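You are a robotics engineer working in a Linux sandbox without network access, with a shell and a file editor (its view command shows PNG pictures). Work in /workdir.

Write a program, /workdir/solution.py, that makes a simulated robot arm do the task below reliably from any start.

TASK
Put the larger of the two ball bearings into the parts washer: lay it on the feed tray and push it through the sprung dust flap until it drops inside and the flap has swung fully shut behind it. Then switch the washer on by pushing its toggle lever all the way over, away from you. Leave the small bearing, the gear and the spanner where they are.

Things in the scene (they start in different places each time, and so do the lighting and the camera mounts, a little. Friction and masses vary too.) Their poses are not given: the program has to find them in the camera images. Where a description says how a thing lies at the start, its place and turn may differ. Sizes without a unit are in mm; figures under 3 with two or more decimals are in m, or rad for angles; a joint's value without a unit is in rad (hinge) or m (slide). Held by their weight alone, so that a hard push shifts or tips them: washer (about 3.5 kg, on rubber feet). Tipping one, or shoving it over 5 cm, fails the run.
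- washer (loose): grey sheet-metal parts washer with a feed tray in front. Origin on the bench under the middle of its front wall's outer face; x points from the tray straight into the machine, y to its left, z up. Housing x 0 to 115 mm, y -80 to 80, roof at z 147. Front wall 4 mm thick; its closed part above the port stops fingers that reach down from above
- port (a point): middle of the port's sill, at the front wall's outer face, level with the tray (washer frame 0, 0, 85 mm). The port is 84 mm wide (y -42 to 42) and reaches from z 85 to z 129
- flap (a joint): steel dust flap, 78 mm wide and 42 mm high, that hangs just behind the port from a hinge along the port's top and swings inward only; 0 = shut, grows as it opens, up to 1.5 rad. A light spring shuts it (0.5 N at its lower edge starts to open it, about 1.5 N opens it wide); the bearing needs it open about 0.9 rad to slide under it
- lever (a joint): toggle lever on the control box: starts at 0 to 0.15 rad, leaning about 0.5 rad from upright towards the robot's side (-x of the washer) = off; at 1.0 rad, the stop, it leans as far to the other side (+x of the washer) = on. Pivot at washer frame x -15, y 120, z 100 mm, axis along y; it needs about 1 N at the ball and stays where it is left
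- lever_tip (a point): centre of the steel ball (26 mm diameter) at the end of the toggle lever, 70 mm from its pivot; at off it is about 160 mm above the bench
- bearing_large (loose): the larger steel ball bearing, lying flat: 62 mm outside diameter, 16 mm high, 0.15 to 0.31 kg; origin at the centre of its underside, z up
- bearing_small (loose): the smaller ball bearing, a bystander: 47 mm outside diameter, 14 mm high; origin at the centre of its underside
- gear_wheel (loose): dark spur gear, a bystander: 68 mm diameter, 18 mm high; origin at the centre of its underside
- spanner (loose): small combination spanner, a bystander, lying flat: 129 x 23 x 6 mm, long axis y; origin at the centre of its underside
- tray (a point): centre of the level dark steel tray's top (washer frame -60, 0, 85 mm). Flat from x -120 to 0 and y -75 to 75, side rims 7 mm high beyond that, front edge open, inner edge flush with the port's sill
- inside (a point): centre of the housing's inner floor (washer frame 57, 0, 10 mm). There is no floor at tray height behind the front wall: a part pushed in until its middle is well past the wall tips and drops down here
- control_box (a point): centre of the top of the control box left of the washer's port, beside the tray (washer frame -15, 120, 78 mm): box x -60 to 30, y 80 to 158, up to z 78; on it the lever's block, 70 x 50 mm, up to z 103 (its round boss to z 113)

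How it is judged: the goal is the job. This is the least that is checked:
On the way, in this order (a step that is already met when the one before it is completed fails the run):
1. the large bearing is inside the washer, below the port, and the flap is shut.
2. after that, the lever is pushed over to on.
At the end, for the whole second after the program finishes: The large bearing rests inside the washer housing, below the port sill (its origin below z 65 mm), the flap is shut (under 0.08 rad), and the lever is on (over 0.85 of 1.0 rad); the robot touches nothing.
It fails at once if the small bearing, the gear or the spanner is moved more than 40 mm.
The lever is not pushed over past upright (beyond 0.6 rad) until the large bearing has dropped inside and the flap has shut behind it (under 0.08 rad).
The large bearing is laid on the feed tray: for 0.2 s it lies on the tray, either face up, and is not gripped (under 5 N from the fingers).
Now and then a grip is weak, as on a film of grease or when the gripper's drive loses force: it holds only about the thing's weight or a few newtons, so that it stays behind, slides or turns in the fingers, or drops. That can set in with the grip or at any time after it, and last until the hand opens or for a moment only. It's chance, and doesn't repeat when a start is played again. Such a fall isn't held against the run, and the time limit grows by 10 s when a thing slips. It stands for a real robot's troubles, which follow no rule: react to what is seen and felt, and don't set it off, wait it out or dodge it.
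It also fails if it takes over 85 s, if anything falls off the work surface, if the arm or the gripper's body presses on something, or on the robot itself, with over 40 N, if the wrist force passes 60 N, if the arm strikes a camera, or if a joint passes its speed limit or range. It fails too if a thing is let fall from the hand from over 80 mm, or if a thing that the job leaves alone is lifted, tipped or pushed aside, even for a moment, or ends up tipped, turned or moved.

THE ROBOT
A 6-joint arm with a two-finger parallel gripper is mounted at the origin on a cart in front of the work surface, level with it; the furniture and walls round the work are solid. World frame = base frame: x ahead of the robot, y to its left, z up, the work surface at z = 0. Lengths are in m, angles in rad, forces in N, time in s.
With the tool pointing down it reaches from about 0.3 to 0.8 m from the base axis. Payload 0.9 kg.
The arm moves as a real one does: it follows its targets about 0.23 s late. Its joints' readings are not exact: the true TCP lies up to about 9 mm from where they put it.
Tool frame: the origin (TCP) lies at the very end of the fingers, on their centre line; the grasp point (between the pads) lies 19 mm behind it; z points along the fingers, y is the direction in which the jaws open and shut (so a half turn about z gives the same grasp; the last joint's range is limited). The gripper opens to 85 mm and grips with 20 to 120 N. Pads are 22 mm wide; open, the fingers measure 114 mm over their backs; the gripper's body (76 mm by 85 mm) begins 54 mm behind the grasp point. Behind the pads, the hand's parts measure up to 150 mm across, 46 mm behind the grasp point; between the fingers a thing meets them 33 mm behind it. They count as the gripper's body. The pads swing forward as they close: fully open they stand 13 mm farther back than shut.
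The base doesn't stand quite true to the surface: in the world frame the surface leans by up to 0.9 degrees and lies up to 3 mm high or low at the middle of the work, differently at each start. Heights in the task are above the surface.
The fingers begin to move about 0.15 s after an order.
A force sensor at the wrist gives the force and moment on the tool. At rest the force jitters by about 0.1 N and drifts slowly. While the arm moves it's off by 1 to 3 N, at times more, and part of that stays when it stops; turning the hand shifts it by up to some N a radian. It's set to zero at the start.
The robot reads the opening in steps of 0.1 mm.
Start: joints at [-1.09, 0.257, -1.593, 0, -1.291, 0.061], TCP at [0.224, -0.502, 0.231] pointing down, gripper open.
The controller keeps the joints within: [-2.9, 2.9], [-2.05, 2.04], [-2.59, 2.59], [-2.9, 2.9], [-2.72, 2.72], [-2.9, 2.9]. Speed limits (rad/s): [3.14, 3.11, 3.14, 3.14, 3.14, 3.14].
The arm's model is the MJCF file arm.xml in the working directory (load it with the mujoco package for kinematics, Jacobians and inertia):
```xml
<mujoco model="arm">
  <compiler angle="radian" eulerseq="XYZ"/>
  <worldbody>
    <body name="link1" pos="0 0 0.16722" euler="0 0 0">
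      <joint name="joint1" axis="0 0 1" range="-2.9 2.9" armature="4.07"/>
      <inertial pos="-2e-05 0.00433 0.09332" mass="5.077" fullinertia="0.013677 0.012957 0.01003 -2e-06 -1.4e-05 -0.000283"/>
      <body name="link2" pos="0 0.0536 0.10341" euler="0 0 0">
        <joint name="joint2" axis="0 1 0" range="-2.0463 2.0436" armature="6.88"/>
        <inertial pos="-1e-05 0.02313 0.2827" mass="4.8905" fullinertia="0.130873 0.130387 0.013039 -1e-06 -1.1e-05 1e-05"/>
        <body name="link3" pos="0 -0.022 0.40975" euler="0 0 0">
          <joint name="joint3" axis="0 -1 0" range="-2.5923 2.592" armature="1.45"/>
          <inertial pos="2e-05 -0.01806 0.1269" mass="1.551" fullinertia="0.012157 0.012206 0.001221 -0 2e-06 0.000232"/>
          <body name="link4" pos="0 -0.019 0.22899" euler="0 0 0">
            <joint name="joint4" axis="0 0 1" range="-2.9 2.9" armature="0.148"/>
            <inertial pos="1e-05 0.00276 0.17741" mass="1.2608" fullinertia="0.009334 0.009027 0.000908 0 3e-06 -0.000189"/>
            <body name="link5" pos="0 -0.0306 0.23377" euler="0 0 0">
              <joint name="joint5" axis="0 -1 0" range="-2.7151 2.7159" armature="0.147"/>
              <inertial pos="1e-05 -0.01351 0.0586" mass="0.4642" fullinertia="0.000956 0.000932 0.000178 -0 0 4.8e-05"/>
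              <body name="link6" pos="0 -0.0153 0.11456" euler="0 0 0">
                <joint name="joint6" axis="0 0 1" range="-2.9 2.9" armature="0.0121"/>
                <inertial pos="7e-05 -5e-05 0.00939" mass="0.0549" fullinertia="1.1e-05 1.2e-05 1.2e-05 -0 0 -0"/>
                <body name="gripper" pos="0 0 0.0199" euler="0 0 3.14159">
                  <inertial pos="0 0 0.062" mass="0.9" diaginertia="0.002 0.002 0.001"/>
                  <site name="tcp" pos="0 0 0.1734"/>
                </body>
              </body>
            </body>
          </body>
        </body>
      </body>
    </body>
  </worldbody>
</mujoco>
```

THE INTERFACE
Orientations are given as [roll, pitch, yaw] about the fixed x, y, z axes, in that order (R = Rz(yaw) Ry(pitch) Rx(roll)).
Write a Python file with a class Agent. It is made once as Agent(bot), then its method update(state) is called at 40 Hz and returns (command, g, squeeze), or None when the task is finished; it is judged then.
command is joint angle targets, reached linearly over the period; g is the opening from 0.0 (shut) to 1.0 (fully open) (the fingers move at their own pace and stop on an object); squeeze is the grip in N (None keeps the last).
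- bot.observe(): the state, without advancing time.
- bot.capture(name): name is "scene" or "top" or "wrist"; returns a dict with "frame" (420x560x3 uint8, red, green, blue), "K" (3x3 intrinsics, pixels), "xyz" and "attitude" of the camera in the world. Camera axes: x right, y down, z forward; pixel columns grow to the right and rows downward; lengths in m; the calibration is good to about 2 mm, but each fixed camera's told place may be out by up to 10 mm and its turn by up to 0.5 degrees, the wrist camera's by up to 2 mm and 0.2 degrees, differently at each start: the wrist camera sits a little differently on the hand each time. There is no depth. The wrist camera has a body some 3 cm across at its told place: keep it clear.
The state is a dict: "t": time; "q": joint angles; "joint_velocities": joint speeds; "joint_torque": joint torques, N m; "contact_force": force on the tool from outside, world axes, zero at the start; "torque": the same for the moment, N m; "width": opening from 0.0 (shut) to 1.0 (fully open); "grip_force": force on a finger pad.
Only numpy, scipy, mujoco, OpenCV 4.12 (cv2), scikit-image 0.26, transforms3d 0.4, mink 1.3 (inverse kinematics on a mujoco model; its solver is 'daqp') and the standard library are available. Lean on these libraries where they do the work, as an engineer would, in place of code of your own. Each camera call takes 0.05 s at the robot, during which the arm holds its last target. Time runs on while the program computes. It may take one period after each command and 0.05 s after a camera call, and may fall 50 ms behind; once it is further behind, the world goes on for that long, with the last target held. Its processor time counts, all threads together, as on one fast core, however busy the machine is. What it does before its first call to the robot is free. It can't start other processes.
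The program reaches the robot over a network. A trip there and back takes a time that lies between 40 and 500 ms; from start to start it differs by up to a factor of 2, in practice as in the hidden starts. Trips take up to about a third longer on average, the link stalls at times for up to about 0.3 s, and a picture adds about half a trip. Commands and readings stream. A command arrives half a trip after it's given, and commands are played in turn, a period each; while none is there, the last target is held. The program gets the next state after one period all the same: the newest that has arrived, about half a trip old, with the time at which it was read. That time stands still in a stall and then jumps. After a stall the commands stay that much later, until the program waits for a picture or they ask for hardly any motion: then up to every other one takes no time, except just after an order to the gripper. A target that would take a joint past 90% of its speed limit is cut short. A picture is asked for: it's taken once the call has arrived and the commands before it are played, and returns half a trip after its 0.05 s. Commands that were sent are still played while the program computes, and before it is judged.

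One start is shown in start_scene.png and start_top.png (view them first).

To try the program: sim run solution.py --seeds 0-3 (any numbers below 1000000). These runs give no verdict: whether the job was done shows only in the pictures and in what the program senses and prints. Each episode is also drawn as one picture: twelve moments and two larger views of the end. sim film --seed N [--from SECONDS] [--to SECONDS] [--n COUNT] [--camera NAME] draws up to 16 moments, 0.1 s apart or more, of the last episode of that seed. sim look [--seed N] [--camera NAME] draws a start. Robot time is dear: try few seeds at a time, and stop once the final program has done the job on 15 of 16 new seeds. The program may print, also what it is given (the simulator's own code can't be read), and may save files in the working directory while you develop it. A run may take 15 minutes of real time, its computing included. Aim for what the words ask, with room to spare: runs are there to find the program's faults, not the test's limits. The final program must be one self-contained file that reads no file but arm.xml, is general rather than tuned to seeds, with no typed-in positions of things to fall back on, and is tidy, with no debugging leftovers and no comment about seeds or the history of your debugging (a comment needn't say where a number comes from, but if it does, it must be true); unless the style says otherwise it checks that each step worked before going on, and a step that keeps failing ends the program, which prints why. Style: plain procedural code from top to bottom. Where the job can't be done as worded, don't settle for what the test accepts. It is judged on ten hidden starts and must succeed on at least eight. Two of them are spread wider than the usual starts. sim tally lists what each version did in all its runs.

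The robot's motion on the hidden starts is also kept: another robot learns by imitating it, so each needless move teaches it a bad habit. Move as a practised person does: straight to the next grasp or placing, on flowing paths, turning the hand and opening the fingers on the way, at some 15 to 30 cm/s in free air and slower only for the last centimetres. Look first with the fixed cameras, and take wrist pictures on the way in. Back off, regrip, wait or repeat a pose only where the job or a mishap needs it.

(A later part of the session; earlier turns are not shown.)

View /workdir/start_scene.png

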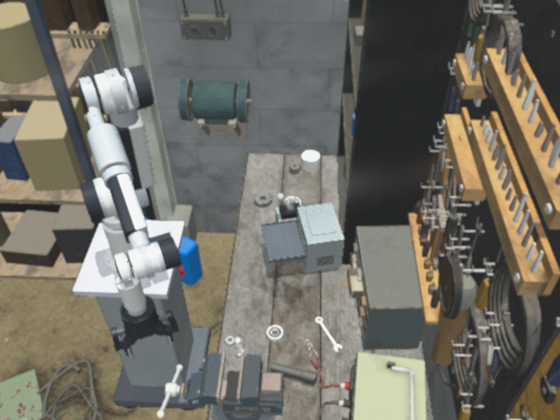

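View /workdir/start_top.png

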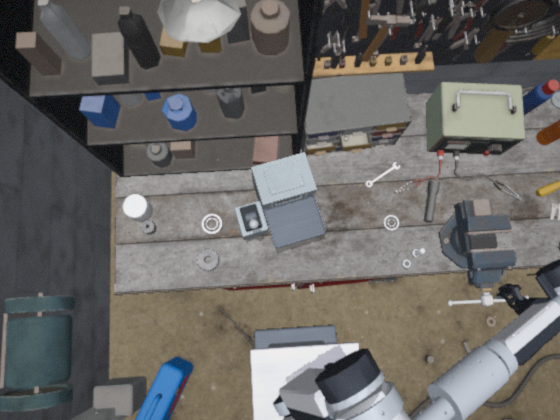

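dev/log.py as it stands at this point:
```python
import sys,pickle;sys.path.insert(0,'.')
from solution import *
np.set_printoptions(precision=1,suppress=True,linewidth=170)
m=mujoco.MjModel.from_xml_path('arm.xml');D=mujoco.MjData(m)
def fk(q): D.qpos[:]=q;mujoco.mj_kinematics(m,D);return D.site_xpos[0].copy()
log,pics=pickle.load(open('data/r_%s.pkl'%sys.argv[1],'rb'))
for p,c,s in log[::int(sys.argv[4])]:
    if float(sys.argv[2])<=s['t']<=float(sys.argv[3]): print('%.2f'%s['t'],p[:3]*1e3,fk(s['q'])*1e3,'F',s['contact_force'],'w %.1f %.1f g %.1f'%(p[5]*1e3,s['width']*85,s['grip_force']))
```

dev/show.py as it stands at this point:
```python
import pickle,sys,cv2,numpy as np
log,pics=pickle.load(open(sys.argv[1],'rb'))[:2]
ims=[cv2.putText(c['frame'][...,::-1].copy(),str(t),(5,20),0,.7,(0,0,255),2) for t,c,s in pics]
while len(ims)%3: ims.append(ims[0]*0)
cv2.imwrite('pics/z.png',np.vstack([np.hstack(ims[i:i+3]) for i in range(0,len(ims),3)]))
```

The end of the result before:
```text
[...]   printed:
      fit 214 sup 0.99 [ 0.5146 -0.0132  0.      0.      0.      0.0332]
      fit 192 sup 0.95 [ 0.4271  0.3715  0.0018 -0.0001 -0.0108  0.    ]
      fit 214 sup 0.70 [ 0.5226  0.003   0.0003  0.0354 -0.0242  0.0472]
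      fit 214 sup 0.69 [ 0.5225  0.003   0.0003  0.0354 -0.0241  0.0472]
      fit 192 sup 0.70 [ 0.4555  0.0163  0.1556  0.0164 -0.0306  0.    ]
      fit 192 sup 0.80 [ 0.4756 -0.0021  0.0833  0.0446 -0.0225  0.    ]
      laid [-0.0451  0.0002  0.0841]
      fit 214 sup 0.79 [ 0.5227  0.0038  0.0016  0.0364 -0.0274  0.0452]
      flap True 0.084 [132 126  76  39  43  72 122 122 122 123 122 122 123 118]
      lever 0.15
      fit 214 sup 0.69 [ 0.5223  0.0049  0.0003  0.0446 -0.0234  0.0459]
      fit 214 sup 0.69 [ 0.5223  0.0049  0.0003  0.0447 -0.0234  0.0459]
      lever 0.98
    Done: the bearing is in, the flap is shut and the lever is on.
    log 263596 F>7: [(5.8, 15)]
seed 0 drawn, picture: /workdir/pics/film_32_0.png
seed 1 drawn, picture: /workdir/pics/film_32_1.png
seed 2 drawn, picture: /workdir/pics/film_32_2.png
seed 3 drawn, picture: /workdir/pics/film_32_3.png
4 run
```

```bash
cd /workdir; python dev/log.py 297691 5.2 10 4; echo; python dev/log.py 285803 13.2 17 3;echo; python dev/log.py 266259 11.8 17 3; python dev/show.py data/r_266259.pkl
```

View /workdir/pics/z.png

View /workdir/pics/film_32_1.png

```text
5.29 [459.3 252.7   5.6] [459.3 252.7   7.4] F [-0.2  5.4  1.2] w 62.0 85.0 g 0.0
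5.38 [459.3 252.7   5.6] [459.4 252.8   6.7] F [-0.1  5.4  1.4] w 62.0 75.1 g 0.0
5.48 [459.3 252.7   5.6] [459.5 252.7   6.3] F [0.7 3.6 2.5] w 62.0 61.2 g 0.3
5.58 [459.3 252.7   7.7] [459.9 253.    6.6] F [-4.   3.8 18.1] w 62.0 59.4 g 30.6
5.69 [459.3 252.6  19.5] [459.8 253.    6.5] F [0.4 5.4 3. ] w 62.0 59.3 g 33.7
5.79 [459.7 248.9  39.4] [459.7 253.    6.3] F [0.3 5.4 0.6] w 62.0 60.1 g 10.5
5.89 [460.9 237.3  64.2] [458.5 252.1   6.5] F [ 0.   6.7 -0.3] w 62.0 60.3 g 7.3
5.99 [462.4 223.   90.6] [456.3 249.3  12.9] F [-1.4  5.4  0.2] w 62.0 60.3 g 3.2
6.09 [463.1 215.9 103.8] [457.1 245.9  28.2] F [0.2 6.6 0.7] w 85.0 49.0 g 0.0
6.19 [463.1 215.9 103.8] [458.9 238.3  48.6] F [-0.   7.5  0.9] w 85.0 33.5 g 0.0
6.29 [463.1 215.9 103.8] [461.1 228.7  70.9] F [0.9 4.9 1.9] w 85.0 17.6 g 0.0
6.38 [463.1 215.9 103.8] [462.3 222.6  85.5] F [-0.5  5.5  1.9] w 85.0 16.8 g 0.0
6.48 [463.1 215.9 103.8] [462.2 218.7  93.7] F [0.4 4.9 0.9] w 85.0 31.6 g 0.0
6.58 [463.1 215.9 103.8] [462.3 217.1  98. ] F [-0.2  5.5  1.7] w 85.0 46.5 g 0.0
6.69 [463.1 215.9 103.8] [462.4 216.4 100.4] F [-0.3  5.2  1.9] w 85.0 62.3 g 0.0
6.79 [463.1 215.9 103.8] [462.5 216.1 101.7] F [0.1 5.5 0.9] w 85.0 76.2 g 0.0
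6.88 [463.1 215.9 103.8] [462.7 216.  102.5] F [0.3 5.8 1.1] w 85.0 84.9 g 0.0
6.99 [463.1 215.9 103.8] [462.8 216.  103.1] F [0.5 5.7 1.2] w 85.0 85.0 g 0.0
7.38 [462.7 219.1 103.6] [463.1 215.9 103.7] F [-0.   5.4  1.3] w 85.0 85.0 g 0.0
7.48 [461.2 231.3  98.5] [463.1 215.9 103.7] F [-0.1  5.4  1.3] w 85.0 85.0 g 0.0
7.58 [460.  240.9  84.4] [463.2 216.  103.9] F [-0.2  5.2  1.3] w 85.0 85.0 g 0.0
7.68 [459.3 247.2  68.9] [463.5 218.8 104.7] F [0.2 4.  2.2] w 85.0 85.0 g 0.0
7.78 [458.9 250.2  61.3] [463.  225.2 101.5] F [0.1 4.7 2.8] w 85.0 85.0 g 0.0
7.88 [458.9 250.5  60.6] [462.  234.3  91. ] F [0.1 5.7 1. ] w 85.0 85.0 g 0.0
8.21 [458.9 250.5  56.7] [460.7 249.   66.1] F [0.  6.2 0.4] w 85.0 85.0 g 0.0
8.31 [459.1 250.4  42.7] [460.  249.8  63.7] F [-0.4  5.5  1.6] w 85.0 85.0 g 0.0
8.41 [459.2 250.4  28.4] [459.8 250.4  61.8] F [0.3 5.5 1.8] w 85.0 85.0 g 0.0
8.51 [459.3 250.4  20.6] [460.1 250.8  56.9] F [0.3 5.4 1.7] w 85.0 85.0 g 0.0
8.61 [459.3 250.4  14.5] [459.8 250.9  46.9] F [-0.   6.6  0.7] w 85.0 85.0 g 0.0
8.70 [459.3 250.4   8.8] [459.1 250.7  36.5] F [0.1 5.2 0.4] w 85.0 85.0 g 0.0
8.81 [459.3 250.4   5.8] [458.7 250.9  26.6] F [0.5 5.  1.2] w 85.0 85.0 g 0.0
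8.90 [459.3 250.4   5.5] [458.7 251.4  20.1] F [-0.5  5.   0.5] w 85.0 85.0 g 0.0
9.00 [459.3 250.4   5.5] [458.8 251.3  14.1] F [-0.   5.2  0.8] w 62.0 85.0 g 0.0
9.11 [459.3 250.4   5.5] [458.9 250.9   9.6] F [-0.2  4.8  1.3] w 62.0 85.0 g 0.0
9.21 [459.3 250.4   5.5] [459.1 250.6   7.6] F [0.1 5.5 1.9] w 62.0 85.0 g 0.0
9.31 [459.3 250.4   5.5] [459.3 250.6   6.7] F [0.  6.  1.2] w 62.0 78.4 g 0.0
9.41 [459.3 250.4   5.5] [459.4 250.5   6.2] F [-0.1  5.8  1.3] w 62.0 64.8 g 0.0
9.51 [459.3 250.4   6.4] [459.8 250.7   6.5] F [-3.6  3.7 17.8] w 62.0 59.4 g 30.6
9.61 [459.3 250.4  15.4] [459.9 250.7   6.5] F [-4.3  4.1 18.1] w 62.0 59.4 g 30.6
9.71 [459.5 248.2  33.8] [459.9 250.7   6.5] F [-4.4  4.1 18. ] w 62.0 59.4 g 30.6
9.81 [460.5 238.4  57.6] [459.7 250.7   6.6] F [1.9 6.4 2.3] w 62.0 59.3 g 32.2
9.91 [462.  224.3  83.8] [456.6 247.5   9.9] F [-0.4  5.5 -3.1] w 62.0 59.3 g 33.0

13.22 [532.6  70.1 155.3] [502.8  76.6 151. ] F [-6.1 -1.9 -2.1] w 0.0 0.0 g 0.0
13.29 [537.6  68.7 158.4] [507.8  76.7 151.5] F [-5.5 -1.5 -2.7] w 0.0 0.0 g 0.0
13.38 [542.8  67.4 161. ] [515.1  75.3 152. ] F [-5.3 -0.7 -2.7] w 0.0 0.0 g 0.0
13.45 [548.1  66.  163.2] [521.4  73.5 152.7] F [-5.6 -0.7 -1.1] w 0.0 0.0 g 0.0
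13.53 [553.7  64.6 164.9] [527.3  71.7 154.4] F [-5.8 -0.8 -2.4] w 0.0 0.0 g 0.0
13.59 [559.4  63.1 166.1] [532.   70.3 156.3] F [-7.  -1.2 -1.8] w 0.0 0.0 g 0.8
13.67 [565.2  61.7 166.7] [537.7  68.7 158.8] F [-6.8 -1.  -1.1] w 0.0 0.0 g 0.7
13.75 [571.   60.3 166.7] [544.   67.1 161.4] F [-6.9 -1.  -1.1] w 0.0 0.0 g 0.6
13.82 [576.7  59.  166.1] [549.7  65.7 163.3] F [-7.7 -1.7 -1.7] w 0.0 0.0 g 0.5
13.89 [581.6  57.9 165.3] [554.7  64.4 164.5] F [-6.9 -1.5 -1.6] w 0.0 0.0 g 0.5
13.97 [584.3  57.3 164.7] [561.   62.9 165.5] F [-7.7 -1.4  0.5] w 0.0 0.0 g 0.5
14.05 [585.2  57.  164.5] [566.7  61.5 165.9] F [-6.8 -0.8 -1.3] w 0.0 0.0 g 0.4
14.12 [585.7  56.9 164.4] [572.1  60.2 165.7] F [-6.2 -1.  -1.3] w 0.0 0.0 g 0.4
14.20 [586.3  56.8 164.2] [576.6  59.1 165.2] F [-6.2 -1.1 -1.6] w 0.0 0.0 g 0.4
14.28 [586.9  56.7 164.1] [579.9  58.3 164.7] F [-6.  -1.5 -2. ] w 0.0 0.0 g 0.4
14.35 [587.5  56.5 164. ] [582.   57.8 164.4] F [-5.9 -0.9 -2.5] w 0.0 0.0 g 0.5
14.43 [588.   56.4 163.9] [583.5  57.4 164.2] F [-6.4 -1.1 -3.1] w 0.0 0.0 g 0.7
14.50 [588.6  56.3 163.7] [584.5  57.2 164. ] F [-6.4 -0.6 -3.2] w 0.0 0.0 g 0.8
14.57 [589.1  56.1 163.6] [585.4  57.  163.8] F [-6.8 -1.  -3.9] w 0.0 0.0 g 0.9
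14.65 [589.5  56.1 163.6] [586.2  56.8 163.7] F [-6.8 -0.9 -4.4] w 0.0 0.0 g 0.9
14.72 [589.5  56.1 163.5] [586.9  56.6 163.6] F [-6.9 -1.1 -4.1] w 0.0 0.0 g 0.9
14.80 [589.5  56.1 163.5] [587.7  56.3 163.6] F [-6.7 -1.1 -3.9] w 0.0 0.0 g 0.8
14.88 [587.8  56.3 163.7] [588.3  56.2 163.6] F [-6.5 -1.4 -3.9] w 0.0 0.0 g 0.8
14.95 [584.5  57.1 165. ] [588.7  56.1 163.6] F [-6.7 -1.2 -3.8] w 0.0 0.0 g 0.7
15.03 [575.5  59.2 168.4] [588.8  56.  163.5] F [-6.7 -1.1 -3.7] w 0.0 0.0 g 0.7
15.10 [563.6  62.1 173. ] [588.8  56.  163.6] F [-6.5 -0.9 -3.5] w 0.0 0.0 g 0.7
15.17 [553.9  64.4 176.7] [588.8  56.  163.6] F [-6.2 -0.8 -3.1] w 0.0 0.0 g 0.5
15.25 [549.7  65.4 178.3] [585.7  56.1 164.7] F [-4.2 -1.4 -2.5] w 0.0 0.0 g 0.0
15.32 [549.2  65.5 178.5] [578.5  57.7 167. ] F [-6.  -1.3 -3.1] w 0.0 0.0 g 0.0

11.83 [531.6  96.3 160.2] [504.9 102.3 150.6] F [-0.2  0.7  0.6] w 0.0 0.0 g 0.0
11.92 [537.4  95.1 161. ] [510.9 100.8 153.1] F [-2.   1.7  1.6] w 0.0 0.0 g 0.7
11.98 [543.3  93.9 161.2] [516.   99.8 155.2] F [-2.5  1.9  1.9] w 0.0 0.0 g 0.6
12.06 [549.1  92.7 160.8] [521.7  98.6 157.2] F [-1.9  1.5  0.8] w 0.0 0.0 g 0.6
12.13 [554.6  91.7 159.9] [527.5  97.4 158.7] F [-1.2  1.6  0.1] w 0.0 0.0 g 0.5
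12.21 [558.1  91.  159.1] [533.2  96.2 159.7] F [-0.8  0.5  0.9] w 0.0 0.0 g 0.5
12.28 [559.5  90.7 158.8] [539.   95.  160.2] F [-1.4  0.9  1.6] w 0.0 0.0 g 0.4
12.36 [560.1  90.6 158.7] [544.6  93.8 160.2] F [-1.2  2.2  1.3] w 0.0 0.0 g 0.4
12.43 [560.7  90.5 158.6] [549.5  92.7 159.8] F [-1.1  1.8  0.8] w 0.0 -0.0 g 0.4
12.51 [561.3  90.4 158.4] [553.1  91.9 159.2] F [-0.3  1.3  0.6] w 0.0 -0.0 g 0.4
12.58 [561.8  90.2 158.3] [555.6  91.3 158.8] F [-1.1  2.  -0.4] w 0.0 -0.0 g 0.5
12.66 [562.4  90.1 158.2] [557.3  91.  158.5] F [-1.   2.3 -0.1] w 0.0 -0.0 g 0.7
12.73 [563.   90.  158.1] [558.4  90.8 158.2] F [-0.9  2.7 -1. ] w 0.0 -0.0 g 0.9
12.81 [563.5  89.9 157.9] [559.3  90.6 158. ] F [-1.7  3.3 -1.3] w 0.0 -0.0 g 1.1
12.88 [564.   89.8 157.8] [560.1  90.4 157.9] F [-1.8  3.7 -2. ] w 0.0 -0.0 g 1.2
12.96 [564.1  89.8 157.8] [560.7  90.2 157.7] F [-1.3  3.5 -2.6] w 0.0 -0.0 g 1.4
13.04 [564.1  89.8 157.8] [561.5  90.1 157.5] F [-1.9  4.  -3.4] w 0.0 -0.0 g 1.6
13.11 [564.1  89.8 157.8] [562.   90.  157.4] F [-1.7  3.7 -3.6] w 0.0 -0.0 g 1.7
13.18 [564.1  89.8 157.8] [562.5  89.9 157.2] F [-2.5  3.7 -4.3] w 0.0 -0.0 g 1.9
13.27 [562.5  89.9 157.3] [562.9  89.8 157.2] F [-2.7  4.3 -4.7] w 0.0 -0.0 g 2.1
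13.34 [559.1  90.6 158.6] [563.1  89.8 157.1] F [-2.8  4.  -5.2] w 0.0 -0.0 g 2.3
13.41 [550.1  92.4 162.1] [563.2  89.8 157.1] F [-3.   3.8 -5.7] w 0.0 -0.0 g 2.4
13.48 [538.2  94.8 166.7] [563.2  89.8 157.1] F [-3.4  3.5 -5.8] w 0.0 -0.0 g 2.6
13.56 [528.4  96.8 170.5] [563.1  89.7 157.2] F [-1.8  3.3 -3.8] w 0.0 -0.0 g 1.6
13.63 [524.1  97.7 172.2] [561.   89.8 159. ] F [0.7 0.7 0.5] w 0.0 0.0 g 0.0
13.71 [523.6  97.8 172.4] [555.   91.2 162.2] F [-0.5  0.6 -0.2] w 0.0 0.0 g 0.0
```

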